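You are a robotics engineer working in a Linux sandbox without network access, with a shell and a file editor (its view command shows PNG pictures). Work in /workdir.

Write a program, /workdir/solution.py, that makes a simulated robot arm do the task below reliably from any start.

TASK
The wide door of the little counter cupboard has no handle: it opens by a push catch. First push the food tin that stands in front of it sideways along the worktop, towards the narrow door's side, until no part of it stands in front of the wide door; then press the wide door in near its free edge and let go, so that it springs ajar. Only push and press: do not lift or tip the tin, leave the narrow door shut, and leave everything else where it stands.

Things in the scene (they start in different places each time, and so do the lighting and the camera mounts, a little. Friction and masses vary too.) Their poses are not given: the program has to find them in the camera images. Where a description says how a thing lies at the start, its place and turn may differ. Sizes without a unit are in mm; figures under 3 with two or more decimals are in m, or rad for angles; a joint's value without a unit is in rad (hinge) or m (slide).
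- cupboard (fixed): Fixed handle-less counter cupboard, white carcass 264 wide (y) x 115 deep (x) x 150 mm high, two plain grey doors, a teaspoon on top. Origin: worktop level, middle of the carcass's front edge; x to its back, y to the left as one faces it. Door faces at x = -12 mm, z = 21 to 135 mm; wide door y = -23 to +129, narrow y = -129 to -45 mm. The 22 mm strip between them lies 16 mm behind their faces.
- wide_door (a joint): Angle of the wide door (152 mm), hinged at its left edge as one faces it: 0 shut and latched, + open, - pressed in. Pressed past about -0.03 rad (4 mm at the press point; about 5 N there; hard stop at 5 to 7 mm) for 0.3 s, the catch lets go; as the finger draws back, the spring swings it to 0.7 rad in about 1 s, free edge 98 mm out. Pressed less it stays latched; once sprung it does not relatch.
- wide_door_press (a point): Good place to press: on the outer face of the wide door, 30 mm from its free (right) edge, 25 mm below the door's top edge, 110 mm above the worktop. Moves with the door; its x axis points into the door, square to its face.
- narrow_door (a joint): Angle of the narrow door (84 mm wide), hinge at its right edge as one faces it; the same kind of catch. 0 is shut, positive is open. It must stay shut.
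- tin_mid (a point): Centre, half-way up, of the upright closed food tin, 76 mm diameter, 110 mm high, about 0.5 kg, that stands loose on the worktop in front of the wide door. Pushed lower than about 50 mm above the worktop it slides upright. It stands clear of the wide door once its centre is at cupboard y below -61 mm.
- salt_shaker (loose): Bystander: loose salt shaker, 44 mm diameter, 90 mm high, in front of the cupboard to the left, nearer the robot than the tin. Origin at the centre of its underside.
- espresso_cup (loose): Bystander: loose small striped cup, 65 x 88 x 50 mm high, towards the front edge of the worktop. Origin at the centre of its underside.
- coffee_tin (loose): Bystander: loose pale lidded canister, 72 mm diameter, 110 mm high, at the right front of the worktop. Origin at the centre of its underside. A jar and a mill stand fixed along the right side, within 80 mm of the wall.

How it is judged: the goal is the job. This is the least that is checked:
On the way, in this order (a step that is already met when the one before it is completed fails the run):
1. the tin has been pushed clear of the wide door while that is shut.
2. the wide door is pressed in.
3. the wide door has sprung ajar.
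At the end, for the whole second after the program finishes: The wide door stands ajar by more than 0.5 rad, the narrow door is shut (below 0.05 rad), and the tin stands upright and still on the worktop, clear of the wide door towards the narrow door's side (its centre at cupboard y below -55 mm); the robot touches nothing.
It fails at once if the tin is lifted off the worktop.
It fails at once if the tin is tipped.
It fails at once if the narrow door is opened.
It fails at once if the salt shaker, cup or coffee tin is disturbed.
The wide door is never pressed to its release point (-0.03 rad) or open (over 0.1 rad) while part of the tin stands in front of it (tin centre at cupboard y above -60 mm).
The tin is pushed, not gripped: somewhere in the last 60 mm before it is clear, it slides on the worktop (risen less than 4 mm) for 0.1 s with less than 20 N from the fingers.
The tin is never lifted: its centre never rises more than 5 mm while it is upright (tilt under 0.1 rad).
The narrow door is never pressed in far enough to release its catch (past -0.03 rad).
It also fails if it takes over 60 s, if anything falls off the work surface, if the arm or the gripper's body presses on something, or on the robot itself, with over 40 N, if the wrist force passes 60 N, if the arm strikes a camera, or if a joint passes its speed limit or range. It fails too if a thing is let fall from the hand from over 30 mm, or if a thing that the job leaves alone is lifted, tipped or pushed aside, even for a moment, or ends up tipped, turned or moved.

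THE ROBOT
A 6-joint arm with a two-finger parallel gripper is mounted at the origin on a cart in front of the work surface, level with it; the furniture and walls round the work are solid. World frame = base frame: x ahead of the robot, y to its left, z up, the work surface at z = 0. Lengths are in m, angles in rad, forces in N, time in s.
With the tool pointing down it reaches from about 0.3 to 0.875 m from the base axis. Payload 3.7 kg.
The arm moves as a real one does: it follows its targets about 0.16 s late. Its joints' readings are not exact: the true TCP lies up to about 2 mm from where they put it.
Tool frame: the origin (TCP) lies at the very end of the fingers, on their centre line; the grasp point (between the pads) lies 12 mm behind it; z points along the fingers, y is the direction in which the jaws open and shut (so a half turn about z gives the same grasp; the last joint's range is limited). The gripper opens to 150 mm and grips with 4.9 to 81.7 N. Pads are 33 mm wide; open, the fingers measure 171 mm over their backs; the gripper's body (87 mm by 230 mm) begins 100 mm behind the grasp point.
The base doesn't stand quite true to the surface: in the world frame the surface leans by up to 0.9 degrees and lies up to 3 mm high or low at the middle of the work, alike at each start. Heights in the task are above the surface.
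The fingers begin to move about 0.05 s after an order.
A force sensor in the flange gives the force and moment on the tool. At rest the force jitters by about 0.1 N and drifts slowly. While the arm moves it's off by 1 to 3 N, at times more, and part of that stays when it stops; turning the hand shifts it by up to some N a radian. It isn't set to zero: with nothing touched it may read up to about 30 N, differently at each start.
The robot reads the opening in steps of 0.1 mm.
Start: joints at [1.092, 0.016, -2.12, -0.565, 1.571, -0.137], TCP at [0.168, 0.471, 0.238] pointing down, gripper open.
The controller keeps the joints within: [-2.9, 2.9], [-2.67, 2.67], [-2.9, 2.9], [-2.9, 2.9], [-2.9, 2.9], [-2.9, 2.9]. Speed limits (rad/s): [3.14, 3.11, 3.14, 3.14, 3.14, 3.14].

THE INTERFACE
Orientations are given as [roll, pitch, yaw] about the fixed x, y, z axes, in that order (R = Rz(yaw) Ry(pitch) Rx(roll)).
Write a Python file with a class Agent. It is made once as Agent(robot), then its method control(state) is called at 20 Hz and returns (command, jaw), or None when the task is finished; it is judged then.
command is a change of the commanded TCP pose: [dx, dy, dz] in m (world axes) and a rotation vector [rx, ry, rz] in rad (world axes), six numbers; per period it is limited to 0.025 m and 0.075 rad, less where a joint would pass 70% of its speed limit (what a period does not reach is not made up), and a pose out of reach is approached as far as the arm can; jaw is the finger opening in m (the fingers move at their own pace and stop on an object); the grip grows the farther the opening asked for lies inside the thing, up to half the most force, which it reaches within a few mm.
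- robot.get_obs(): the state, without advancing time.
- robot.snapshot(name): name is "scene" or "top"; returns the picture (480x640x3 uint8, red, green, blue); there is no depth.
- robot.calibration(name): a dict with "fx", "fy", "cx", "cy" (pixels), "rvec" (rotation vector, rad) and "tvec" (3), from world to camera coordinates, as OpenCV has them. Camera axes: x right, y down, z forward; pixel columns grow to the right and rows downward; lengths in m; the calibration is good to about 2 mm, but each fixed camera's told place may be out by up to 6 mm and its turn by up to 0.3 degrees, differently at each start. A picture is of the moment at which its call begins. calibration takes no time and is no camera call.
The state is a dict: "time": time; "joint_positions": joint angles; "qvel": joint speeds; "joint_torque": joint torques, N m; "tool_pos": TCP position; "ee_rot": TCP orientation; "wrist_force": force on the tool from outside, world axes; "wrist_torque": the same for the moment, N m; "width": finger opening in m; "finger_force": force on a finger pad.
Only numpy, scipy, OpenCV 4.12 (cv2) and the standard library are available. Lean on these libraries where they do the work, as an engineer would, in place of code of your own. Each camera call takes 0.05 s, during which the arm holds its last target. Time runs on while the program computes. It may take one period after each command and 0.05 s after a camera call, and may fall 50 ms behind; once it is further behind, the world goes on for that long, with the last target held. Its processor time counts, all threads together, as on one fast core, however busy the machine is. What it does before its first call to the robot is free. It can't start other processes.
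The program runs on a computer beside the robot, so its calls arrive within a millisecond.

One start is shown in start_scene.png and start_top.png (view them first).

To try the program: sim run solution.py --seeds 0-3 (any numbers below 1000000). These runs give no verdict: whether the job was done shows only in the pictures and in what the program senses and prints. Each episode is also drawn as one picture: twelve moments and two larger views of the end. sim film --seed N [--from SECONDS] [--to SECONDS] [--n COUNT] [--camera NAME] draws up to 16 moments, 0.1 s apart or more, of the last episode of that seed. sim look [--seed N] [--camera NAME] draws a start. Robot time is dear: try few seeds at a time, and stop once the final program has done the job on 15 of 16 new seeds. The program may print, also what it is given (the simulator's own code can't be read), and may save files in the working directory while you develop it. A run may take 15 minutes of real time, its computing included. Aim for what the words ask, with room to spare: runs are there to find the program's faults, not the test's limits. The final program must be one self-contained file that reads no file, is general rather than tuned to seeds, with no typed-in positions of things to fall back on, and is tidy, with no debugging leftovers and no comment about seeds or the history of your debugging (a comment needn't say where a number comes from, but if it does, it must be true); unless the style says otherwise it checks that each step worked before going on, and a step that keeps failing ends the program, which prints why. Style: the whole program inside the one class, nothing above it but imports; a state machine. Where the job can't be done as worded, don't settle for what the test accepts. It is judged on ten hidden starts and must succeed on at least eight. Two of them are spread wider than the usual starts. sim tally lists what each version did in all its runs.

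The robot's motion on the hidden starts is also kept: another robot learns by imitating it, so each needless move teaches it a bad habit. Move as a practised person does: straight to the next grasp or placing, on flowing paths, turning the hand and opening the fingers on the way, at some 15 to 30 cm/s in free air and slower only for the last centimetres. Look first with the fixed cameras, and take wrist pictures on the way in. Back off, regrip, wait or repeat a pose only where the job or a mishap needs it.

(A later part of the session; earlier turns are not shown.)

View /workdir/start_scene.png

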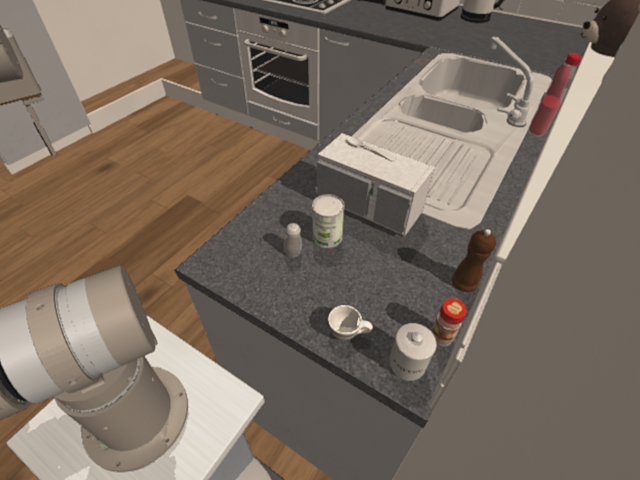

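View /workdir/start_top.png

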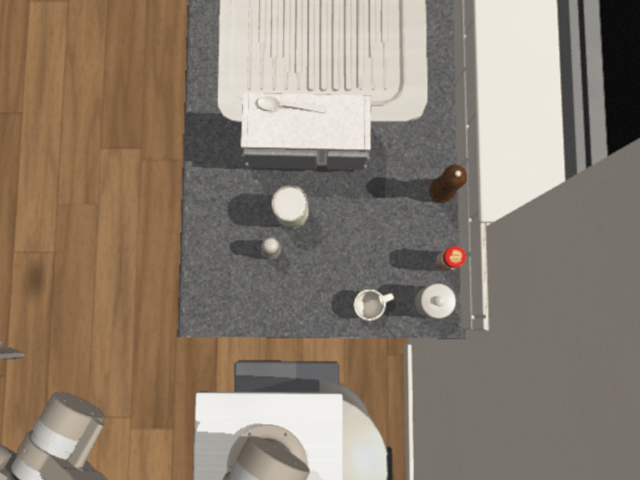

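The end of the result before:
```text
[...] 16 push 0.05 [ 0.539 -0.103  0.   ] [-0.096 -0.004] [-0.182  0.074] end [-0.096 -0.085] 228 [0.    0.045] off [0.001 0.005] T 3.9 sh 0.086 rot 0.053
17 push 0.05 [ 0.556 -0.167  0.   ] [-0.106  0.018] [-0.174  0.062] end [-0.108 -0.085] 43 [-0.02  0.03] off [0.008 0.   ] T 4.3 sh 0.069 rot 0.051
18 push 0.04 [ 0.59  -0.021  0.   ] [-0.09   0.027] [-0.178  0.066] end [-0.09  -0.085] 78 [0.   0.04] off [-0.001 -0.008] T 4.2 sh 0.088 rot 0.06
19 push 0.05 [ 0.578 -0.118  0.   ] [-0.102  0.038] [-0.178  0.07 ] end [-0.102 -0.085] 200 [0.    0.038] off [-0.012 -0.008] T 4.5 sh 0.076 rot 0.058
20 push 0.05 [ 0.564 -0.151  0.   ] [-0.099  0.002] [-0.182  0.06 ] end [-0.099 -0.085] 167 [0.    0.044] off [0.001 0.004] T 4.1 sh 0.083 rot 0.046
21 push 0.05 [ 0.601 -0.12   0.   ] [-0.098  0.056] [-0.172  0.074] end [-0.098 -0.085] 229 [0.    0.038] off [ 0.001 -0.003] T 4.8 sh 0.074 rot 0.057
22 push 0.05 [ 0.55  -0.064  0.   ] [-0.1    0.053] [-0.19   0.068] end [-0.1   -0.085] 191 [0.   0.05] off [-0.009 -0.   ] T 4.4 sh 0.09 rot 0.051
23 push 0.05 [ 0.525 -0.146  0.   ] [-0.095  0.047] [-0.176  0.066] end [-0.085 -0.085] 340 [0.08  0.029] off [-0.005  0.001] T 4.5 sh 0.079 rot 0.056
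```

```bash
cd /workdir; mkdir -p dev/log; cat > dev/tail.py <<'E'

_Base = Agent
class _Rb:
    def __init__(s, r): s.r=r; s.shots=[]
    def snapshot(s,n):
        im=s.r.snapshot(n); s.shots.append((n,im)); return im
    def calibration(s,n): return s.r.calibration(n)
    def get_obs(s): return s.r.get_obs()
class Agent(_Base):
    def __init__(self, robot):
        super().__init__(_Rb(robot)); self.log=[]; self.last=None
    def control(self, s):
        import pickle
        out=super().control(s)
        self.log.append((self.state,s,self.position.copy()))
        if self.state!=self.last:
            self.last=self.state
            print('%.2f %s'%(s['time'],self.state),'tcp',(self.to_cupboard(s['tool_pos'])*1e3).round(1),'tin',(self.tin*1e3).round(1),getattr(self,'door_angle',''))
        if out is None:
            for n in('scene','top'): self.robot.snapshot(n)
            cal={n:self.robot.calibration(n) for n in('scene','top')}
            name='/workdir/dev/log/%.5f.pkl'%cal['top']['tvec'][1]; print(name)
            pickle.dump(dict(log=self.log,shots=self.robot.shots,cal=cal,frame=self.frame,origin=self.origin,seen=self.seen_origin),open(name,'wb'))
        return out
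E
cat > dev/go.sh <<'E'
cd /workdir; cat solution.py dev/tail.py > dev/logged.py; sim run dev/logged.py --seeds $1
E
cat > dev/pr.py <<'E'
import pickle,sys,numpy as np
np.set_printoptions(precision=1,suppress=True,linewidth=200)
d=pickle.load(open(sys.argv[1],'rb'));M=d['frame'].as_matrix();F0=d['log'][0][1]['wrist_force']
for st,s,p in d['log']:
    if s['time']>float(sys.argv[2]):print('%.2f %-8s'%(s['time'],st),(s['tool_pos']-d['origin'])@M*1e3,(p-d['origin'])@M*1e3,(s['wrist_force']-F0)@M,np.round(s['joint_positions'],2).tolist() if len(sys.argv)>3 else '')
E
sh dev/go.sh 3; python3 dev/pr.py dev/log/0.48392.pkl 2.2
```

```text
seed 3: ran (10.35 s, 0.05 s of it while the program computed)
  peaks (forces smoothed over 0.04 s; joint_speed as a share of its limit): {'wrist_N': 24.54, 'joint_speed': 0.36}
  printed:
    0.00 push tcp [-359.6  565.4  237.9] tin [-105.4  -85. ] 
    4.30 reach tcp [-105.3  -30.2   30.5] tin [-105.4  -85. ] 
    5.20 press tcp [-53.2   4.6 102.3] tin [-106.  -86.] 
    7.35 hold tcp [ -5.3   6.  104.9] tin [-106.  -86.] 
    7.80 withdraw tcp [ -4.4   6.  104.9] tin [-106.  -86.] 
    8.90 verify tcp [-133.7    6.   183.8] tin [-106.  -86.] 
    8.95 done tcp [-137.1    6.1  184.9] tin [-106.  -86.] 
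    /workdir/dev/log/0.48392.pkl
seed 3 drawn, picture: /workdir/pics/film_28_3.png
1 run
2.25 push     [-112.8  197.   111.8] [-107.5  151.8   74.3] [ 0.9 -1.1  0.4] 
2.30 push     [-110.8  186.   103.4] [-106.7  141.1   65.4] [ 1.6 -1.8 -0.2] 
2.35 push     [-109.   175.1   94.8] [-106.1  130.4   56.6] [ 1.  -0.1 -0.2] 
2.40 push     [-107.5  164.3   86.1] [-105.8  120.4   48.7] [ 0.1 -2.2  1.9] 
2.45 push     [-106.4  153.5   77.3] [-105.6  111.4   42. ] [-0.3 -1.9  0.2] 
2.50 push     [-105.6  142.8   68.4] [-105.5  103.3   36.7] [ 0.  -2.3 -0.4] 
2.55 push     [-105.3  132.4   59.8] [-105.4   96.    33. ] [-0.9 -2.   0.1] 
2.60 push     [-105.3  122.6   51.8] [-105.4   89.6   30.8] [ 0.6 -1.3 -1.9] 
2.65 push     [-105.5  113.5   44.9] [-105.4   84.5   30. ] [ 1.2 -1.1 -2.6] 
2.70 push     [-105.8  105.2   39.3] [-105.4   80.4   30. ] [ 0.7 -1.4 -2.7] 
2.75 push     [-106.1   97.9   35.2] [-105.4   76.4   30. ] [ 0.7 -1.8 -1.1] 
2.80 push     [-106.3   91.5   32.6] [-105.4   72.4   30. ] [ 0.2 -2.7 -1.3] 
2.85 push     [-106.2   86.    31.3] [-105.4   68.4   30. ] [ 1.  -1.7 -0.6] 
2.90 push     [-105.8   81.3   31. ] [-105.4   64.4   30. ] [-0.2 -1.5 -1.4] 
2.95 push     [-105.2   77.1   31.3] [-105.4   60.4   30. ] [-0.3 -1.3 -1.3] 
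3.00 push     [-104.8   73.    31.6] [-105.4   56.4   30. ] [-0.3 -1.4 -0.9] 
3.05 push     [-104.6   69.5   31.6] [-105.4   52.4   30. ] [ 0.   0.3 -0.5] 
3.10 push     [-104.6   65.6   31.6] [-105.4   48.5   30. ] [-1.  -0.3 -0.7] 
3.15 push     [-104.6   61.6   31.5] [-105.4   44.5   30. ] [-0.2  0.4 -0.1] 
3.20 push     [-104.6   57.5   31.4] [-105.4   40.5   30. ] [0.3 0.2 0.1] 
3.25 push     [-104.6   53.5   31.3] [-105.4   36.5   30. ] [ 0.3 -0.2  0. ] 
3.30 push     [-104.7   49.5   31.2] [-105.4   32.5   30. ] [0.3 0.2 0.7] 
3.35 push     [-104.7   45.5   31.1] [-105.4   28.5   30. ] [-0.2  0.4  0.6] 
3.40 push     [-104.8   41.5   31. ] [-105.4   24.5   30. ] [-0.5  0.3  1.1] 
3.45 push     [-104.8   37.5   31. ] [-105.4   20.5   30. ] [-0.5  0.9  1.6] 
3.50 push     [-104.8   33.5   30.9] [-105.4   16.5   30. ] [0.1 0.3 1.8] 
3.55 push     [-104.9   29.5   30.8] [-105.4   12.5   30. ] [-0.6  2.   2.5] 
3.60 push     [-104.9   25.5   30.8] [-105.4    8.5   30. ] [-0.3  1.3  2.3] 
3.65 push     [-105.1   21.5   30.7] [-105.4    4.6   30. ] [0.2 0.3 2.4] 
3.70 push     [-105.3   17.5   30.6] [-105.4    0.6   30. ] [0.2 0.9 1.8] 
3.75 push     [-105.6   13.6   30.5] [-105.4   -3.4   30. ] [0.  1.9 2.4] 
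3.80 push     [-105.8    9.6   30.4] [-105.4   -7.4   30. ] [0.5 1.7 1.7] 
3.85 push     [-105.7    5.6   30.4] [-105.4  -11.4   30. ] [-0.6  0.7  1.6] 
3.90 push     [-105.7    1.6   30.4] [-105.4  -15.4   30. ] [0.3 0.9 1.9] 
3.95 push     [-105.5   -2.4   30.4] [-105.4  -19.4   30. ] [0.5 1.2 1.5] 
4.00 push     [-105.4   -6.5   30.4] [-105.4  -23.4   30. ] [0.7 0.2 1.7] 
4.05 push     [-105.4  -10.5   30.5] [-105.4  -27.4   30. ] [-0.4  0.3  1.6] 
4.10 push     [-105.3  -14.5   30.5] [-105.4  -31.4   30. ] [-0.2  0.5  1.8] 
4.15 push     [-105.3  -18.4   30.5] [-105.4  -35.    30. ] [0.5 0.3 0.3] 
4.20 push     [-105.3  -22.5   30.5] [-105.4  -37.2   30. ] [1.4 0.7 0.8] 
4.25 push     [-105.3  -26.4   30.5] [-105.4  -38.    30. ] [0.3 0.3 0.7] 
4.30 reach    [-105.3  -30.2   30.5] [-105.4  -37.3   30. ] [0.5 0.1 1. ] 
4.35 reach    [-105.3  -33.3   30.5] [-105.4  -35.2   30.1] [-0.6 -0.9  0.2] 
4.40 reach    [-105.2  -35.4   30.6] [-105.2  -31.7   30.6] [-0.2 -0.8  0.5] 
4.45 reach    [-104.6  -36.3   31. ] [-104.8  -27.1   32.1] [-0.7 -1.3 -0.7] 
4.50 reach    [-103.9  -36.1   31.6] [-103.7  -21.6   35. ] [-0.3 -1.9 -0.3] 
4.55 reach    [-103.4  -34.7   32.4] [-101.9  -15.9   39.9] [ 0.2 -1.8 -0.3] 
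4.60 reach    [-103.1  -31.8   33.2] [-99.2 -10.6  46.7] [ 0.4 -2.1 -0.2] 
4.65 reach    [-102.8  -27.6   34.6] [-95.3  -5.8  55.2] [-0.  -1.6 -0.9] 
4.70 reach    [-102.2  -22.6   37.2] [-90.1  -1.9  65.2] [ 0.2 -1.6 -0.2] 
4.75 reach    [-100.8  -17.3   41.3] [-83.7   1.1  75.7] [ 0.3 -1.6 -1.8] 
4.80 reach    [-98.5 -12.2  47. ] [-76.9   3.1  84.8] [-0.4 -1.  -3.2] 
4.85 reach    [-95.1  -7.6  54.2] [-70.1   4.3  92.1] [-0.9 -0.1 -3.4] 
4.90 reach    [-90.2  -3.7  62.8] [-63.4   4.9  97.5] [-1.3 -0.2 -2. ] 
4.95 reach    [-84.   -0.8  72.4] [-57.1   5.3 101.2] [-2.3 -0.5 -0.9] 
5.00 reach    [-77.4   1.3  81.4] [-51.6   5.5 103.2] [-0.1 -1.8 -0.5] 
5.05 reach    [-70.9   2.9  89. ] [-47.2   5.5 104.2] [ 0.2 -1.9 -0.4] 
5.10 reach    [-64.5   3.8  95.1] [-44.2   5.5 104.5] [-0.6 -2.7  0.1] 
5.15 reach    [-58.3   4.3  99.7] [-42.5   5.5 104.5] [ 0.1 -1.5  0.5] 
5.20 press    [-53.2   4.6 102.3] [-41.5   5.5 104.5] [-0.6 -1.6  0. ] 
5.30 press    [-46.5   4.9 103.6] [-40.5   5.5 104.5] [ 0.2 -1.4 -0.7] 
5.35 press    [-44.8   5.1 103.6] [-39.5   5.5 104.5] [ 0.4 -1.4 -0.3] 
5.40 press    [-43.5   5.3 103.8] [-38.5   5.5 104.5] [-0.2 -1.5 -0. ] 
5.45 press    [-42.1   5.4 104.3] [-37.5   5.5 104.5] [ 0.3 -1.7  0.4] 
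5.50 press    [-40.7   5.5 104.9] [-36.5   5.5 104.5] [-0.4 -1.8 -0.3] 
5.55 press    [-39.6   5.7 104.9] [-35.5   5.5 104.5] [ 0.4 -1.8 -0.7] 
5.60 press    [-38.6   5.8 104.7] [-34.5   5.5 104.5] [ 0.1 -1.6 -0.4] 
5.65 press    [-37.5   5.9 104.8] [-33.5   5.5 104.5] [ 0.4 -1.4 -0.1] 
5.70 press    [-36.4   6.  104.9] [-32.5   5.5 104.5] [-0.2 -1.   0.1] 
5.75 press    [-35.4   6.1 104.9] [-31.5   5.5 104.5] [ 0.4 -1.3  0.4] 
5.80 press    [-34.3   6.1 105. ] [-30.5   5.5 104.5] [ 0.2 -1.6 -0.3] 
5.85 press    [-33.3   6.1 105.1] [-29.5   5.5 104.5] [-0.  -1.5 -0.3] 
5.90 press    [-32.3   6.1 105.1] [-28.5   5.5 104.5] [-0.7 -1.1 -0.4] 
5.95 press    [-31.3   6.1 105.2] [-27.5   5.5 104.5] [ 0.  -1.5 -0.4] 
6.00 press    [-30.3   6.1 105.2] [-26.5   5.5 104.5] [-0.8 -1.3 -0.5] 
6.05 press    [-29.3   6.  105.2] [-25.5   5.5 104.5] [-0.5 -1.2  0.2] 
6.10 press    [-28.3   6.1 105.2] [-24.5   5.5 104.5] [-0.1 -1.3 -0.2] 
6.15 press    [-27.3   6.  105.2] [-23.5   5.5 104.5] [-0.4 -1.  -0.2] 
6.20 press    [-26.3   6.  105.2] [-22.5   5.5 104.5] [-0.3 -1.5  0.3] 
6.25 press    [-25.3   6.  105.1] [-21.5   5.5 104.5] [-0.6 -1.3  0.5] 
6.30 press    [-24.3   6.  105.2] [-20.5   5.5 104.5] [-0.2 -1.6  0.5] 
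6.35 press    [-23.3   6.  105.2] [-19.5   5.5 104.5] [-0.2 -0.7 -0.4] 
6.40 press    [-22.3   6.  105.2] [-18.5   5.5 104.5] [ 0.1 -0.9 -0.4] 
6.45 press    [-21.3   6.  105.1] [-17.5   5.5 104.5] [-0.4 -1.5  0.3] 
6.50 press    [-20.3   6.  105.1] [-16.5   5.5 104.5] [-0.4 -1.1  0.2] 
6.55 press    [-19.3   6.  105.2] [-15.5   5.5 104.5] [-0.6 -1.1  0. ] 
6.60 press    [-18.3   6.  105.1] [-14.5   5.5 104.5] [-0.2 -1.   1. ] 
6.65 press    [-17.3   6.  105.1] [-13.5   5.5 104.5] [-0.1 -0.6  0.3] 
6.70 press    [-16.3   6.  105.1] [-12.5   5.5 104.5] [-0.5 -0.9  0.5] 
6.75 press    [-15.3   6.  105.2] [-11.5   5.5 104.5] [ 0.1 -0.8  0.4] 
6.80 press    [-14.3   6.  105.1] [-10.5   5.5 104.5] [-0.5 -1.6 -0.1] 
6.85 press    [-13.3   6.  105.2] [ -9.5   5.5 104.5] [-0.9 -1.3 -0.4] 
6.90 press    [-12.3   6.  105.1] [ -8.5   5.5 104.5] [-0.5 -1.4 -0.5] 
6.95 press    [-11.4   6.  105.1] [ -8.    5.5 104.5] [-4.7 -0.4  1. ] 
7.00 press    [-10.6   6.  105.1] [ -7.2   5.5 104.5] [-3.1 -1.2  1.7] 
7.05 press    [ -9.6   6.  105.1] [ -6.4   5.5 104.5] [-3.2 -1.1  1.6] 
7.10 press    [ -8.8   6.  105.1] [ -5.7   5.5 104.5] [-3.3 -1.3  1.2] 
7.15 press    [ -8.    6.  105.1] [ -4.8   5.5 104.5] [-2.7 -1.3  0.6] 
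7.20 press    [ -7.2   6.  105.1] [ -4.    5.5 104.5] [-3.  -1.1  1.1] 
7.25 press    [ -6.4   6.  105. ] [ -3.2   5.5 104.5] [-3.  -1.1  1.2] 
7.30 press    [ -5.7   6.  105. ] [ -3.    5.5 104.5] [-7.3 -0.1  2.8] 
7.35 hold     [ -5.3   6.  104.9] [ -3.    5.5 104.5] [-17.5   2.4   9.2] 
7.40 hold     [ -5.    6.  104.9] [ -3.    5.5 104.5] [-16.1   1.7   8.5] 
7.45 hold     [ -4.7   6.  104.9] [ -3.    5.5 104.5] [-18.4   2.4   9.8] 
7.50 hold     [ -4.5   6.  104.9] [ -3.    5.5 104.5] [-20.4   2.6  11.1] 
7.55 hold     [ -4.4   6.  104.9] [ -3.    5.5 104.5] [-20.8   2.7  11.2] 
7.60 hold     [ -4.4   6.  104.8] [ -3.    5.5 104.5] [-21.    2.5  11.6] 
7.65 hold     [ -4.4   6.  104.9] [ -3.    5.5 104.5] [-21.2   2.5  11.8] 
7.70 hold     [ -4.4   6.  104.8] [ -3.    5.5 104.5] [-21.4   2.7  11.8] 
7.75 hold     [ -4.4   6.  104.9] [ -3.    5.5 104.5] [-21.2   2.7  11.8] 
7.80 withdraw [ -4.4   6.  104.9] [ -3.8   5.5 104.5] [-21.3   2.5  11.7] 
7.85 withdraw [ -4.4   6.  104.8] [ -5.8   5.5 104.6] [-21.2   2.8  11.8] 
7.90 withdraw [ -4.4   6.  104.9] [ -9.2   5.5 104.8] [-21.5   2.9  11.9] 
7.95 withdraw [ -4.5   6.  104.8] [-14.    5.5 105.2] [-19.9   2.   11.8] 
8.00 withdraw [ -5.2   6.1 105. ] [-20.1   5.5 106.3] [-12.5  -0.9   4.9] 
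8.05 withdraw [ -6.8   6.2 105.3] [-27.5   5.5 108.2] [-1.  -3.  -1.3] 
8.10 withdraw [ -9.3   6.5 105.9] [-35.8   5.5 111.3] [-1.6 -2.6 -2.5] 
8.15 withdraw [-14.2   6.5 106. ] [-45.    5.5 116. ] [-0.3 -1.8 -1.9] 
8.20 withdraw [-20.3   6.7 106.8] [-54.9   5.5 122.4] [-1.3 -1.9 -2.2] 
8.25 withdraw [-27.5   6.8 108.5] [-65.2   5.5 130.3] [-0.6 -0.3 -1.8] 
8.30 withdraw [-35.5   6.7 111.6] [-75.3   5.5 139.1] [-0.6 -0.8  0.3] 
8.35 withdraw [-44.4   6.7 116. ] [-85.4   5.5 148. ] [ 1.4 -1.4 -0.5] 
8.40 withdraw [-53.9   6.6 121.9] [-95.3   5.5 156.4] [-0.2 -3.5 -0.1] 
8.45 withdraw [-63.5   6.5 129.7] [-104.4    5.5  163.7] [ 0.4 -1.8 -0.5] 
8.50 withdraw [-73.2   6.3 138.1] [-112.9    5.5  169.7] [ 0.8 -1.7 -0. ] 
8.55 withdraw [-82.8   6.2 146.8] [-120.5    5.5  174.4] [ 1.1 -1.6 -0.7] 
8.60 withdraw [-92.1   6.2 155.3] [-127.2    5.5  177.9] [ 0.6 -1.1  0.6] 
8.65 withdraw [-101.     6.1  163. ] [-132.8    5.5  180.6] [ 0.8 -0.6  1.1] 
8.70 withdraw [-109.2    6.   169.5] [-137.2    5.5  182.4] [ 0.1 -1.1  0.4] 
8.75 withdraw [-116.7    6.   174.8] [-140.4    5.5  183.6] [-0.4 -0.9 -0.4] 
8.80 withdraw [-123.4    6.   178.8] [-142.3    5.5  184.3] [-0.7 -1.2  0.3] 
8.85 withdraw [-129.1    6.   181.7] [-143.     5.5  184.5] [-0.5 -1.3 -0.1] 
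8.90 verify   [-133.7    6.   183.8] [-143.     5.5  184.5] [-0.1 -1.9 -0.4] 
8.95 done     [-137.1    6.1  184.9] [-143.     5.5  184.5] [ 0.2 -1.3  0.2]
```

View /workdir/pics/film_28_3.png

```bash
cd /workdir; cat > dev/sh.py <<'E'
import pickle,sys,numpy as np,cv2
rows=[]
for f in sys.argv[1:]:
    d=pickle.load(open(f,'rb'))
    rows.append(np.hstack([cv2.resize((im[110:310,210:450] if n=='scene' else im[100:300,190:430])[...,::-1],None,fx=2.5,fy=2.5,interpolation=cv2.INTER_CUBIC) for n,im in [d['shots'][2]]+d['shots'][-2:]]))
cv2.imwrite('dev/p.png',np.vstack(rows))
E
python3 dev/sh.py dev/log/0.48392.pkl
```

View /workdir/dev/p.png

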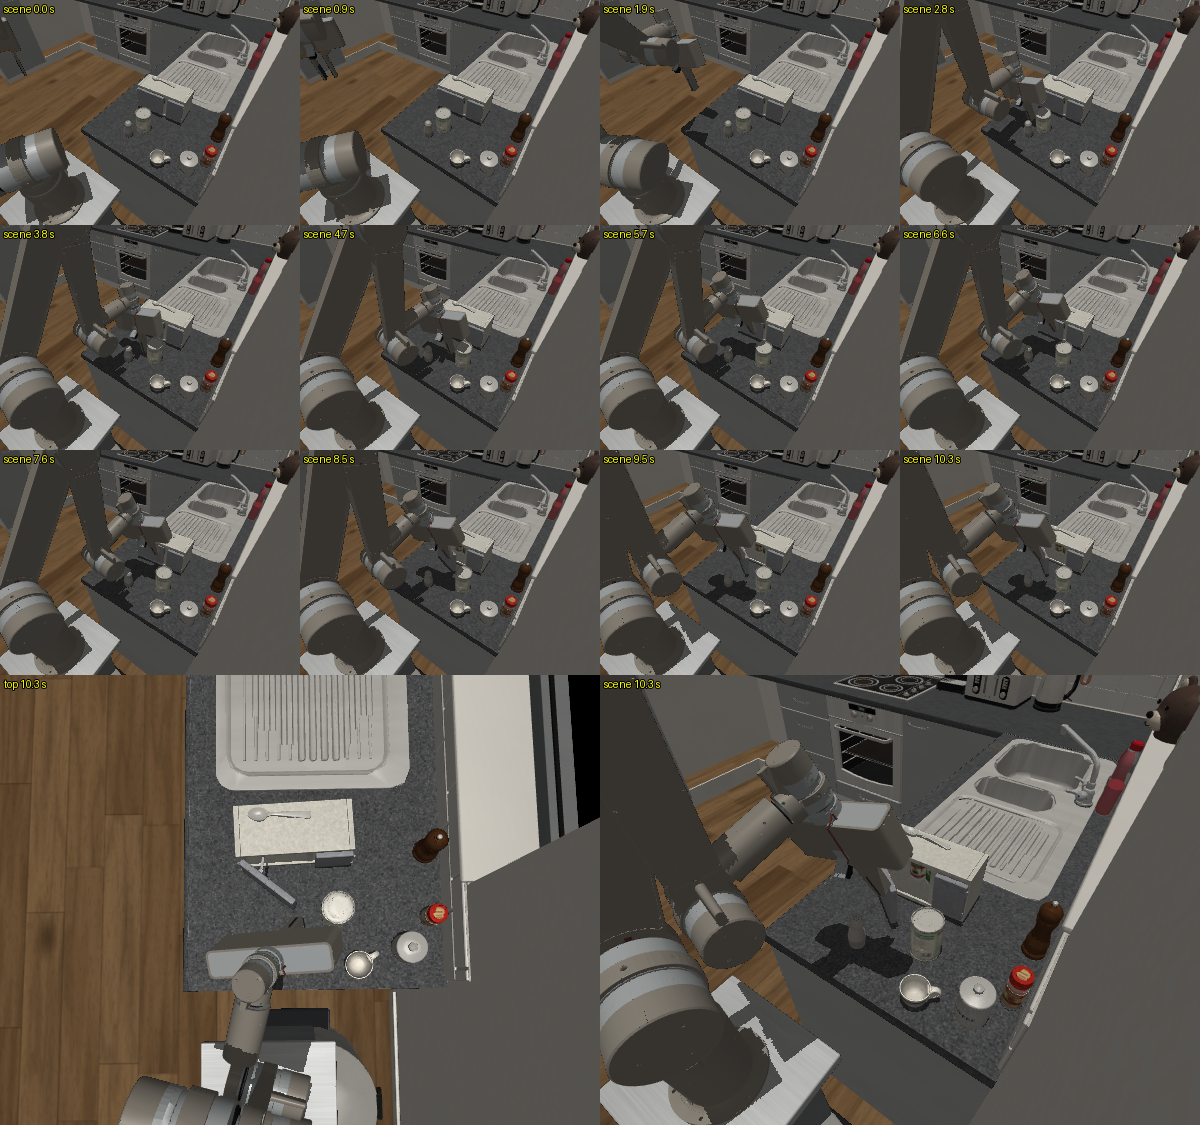

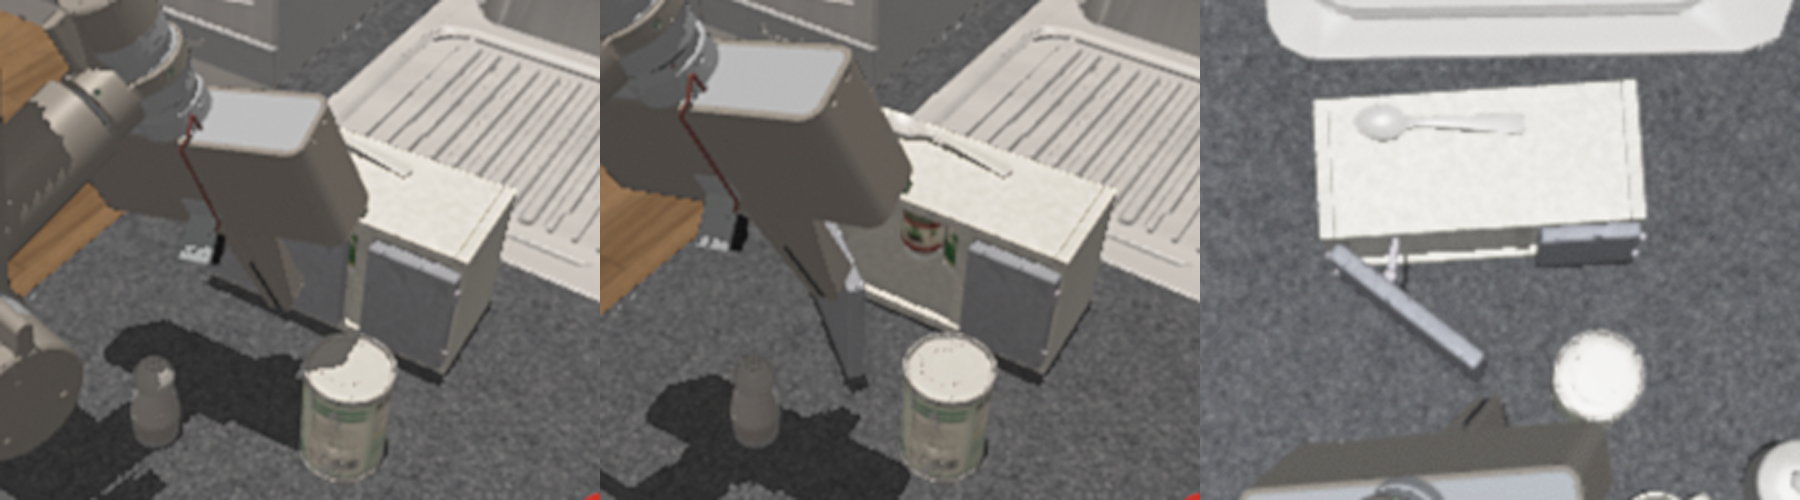

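```bash
cd /workdir; sim film --seed 3 --from 6.2 --to 7.6 --n 4; sim film --seed 3 --from 6.2 --to 7.6 --n 4 --camera top; python3 - <<'E'
import pickle,numpy as np,cv2
from scipy.spatial.transform import Rotation as Ro
d=pickle.load(open('dev/log/0.48392.pkl','rb'))
F0=[s for st,s,p in d['log'] if 6.5<s['time']<6.9];F1=[s for st,s,p in d['log'] if 7.55<s['time']<7.85]
m=lambda L,k:np.mean([s[k] for s in L],0)
R=Ro.from_euler('xyz',F1[0]['ee_rot']).as_matrix()
F=(m(F1,'wrist_force')-m(F0,'wrist_force'))@R;T=(m(F1,'wrist_torque')-m(F0,'wrist_torque'))@R
print('tool frame F',F,'T',T, F1[0]['width'])
r0=np.cross(F,T)/(F@F)
for x in(0,.008,.0165):print(r0+F*(x-r0[0])/F[0])
print(d['frame'].as_matrix().T@R)
E
```

```text
picture: /workdir/pics/part_0_3.png
picture: /workdir/pics/part_1_3.png
tool frame F [-15.45658824  -0.54060508 -18.43508007] T [ 0.38931034 -3.43206891 -0.11313595] 0.00044699999999999997
[ 0.         -0.01159635  0.22217111]
[ 0.008      -0.01131654  0.23171272]
[ 0.0165     -0.01101925  0.24185067]
[[ 9.39686541e-01  3.85099700e-04  3.42036631e-01]
 [ 8.87536440e-02 -9.66020893e-01 -2.42747656e-01]
 [ 3.30321049e-01  2.58463703e-01 -9.07791011e-01]]
```

View /workdir/pics/part_0_3.png

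View /workdir/pics/part_1_3.png

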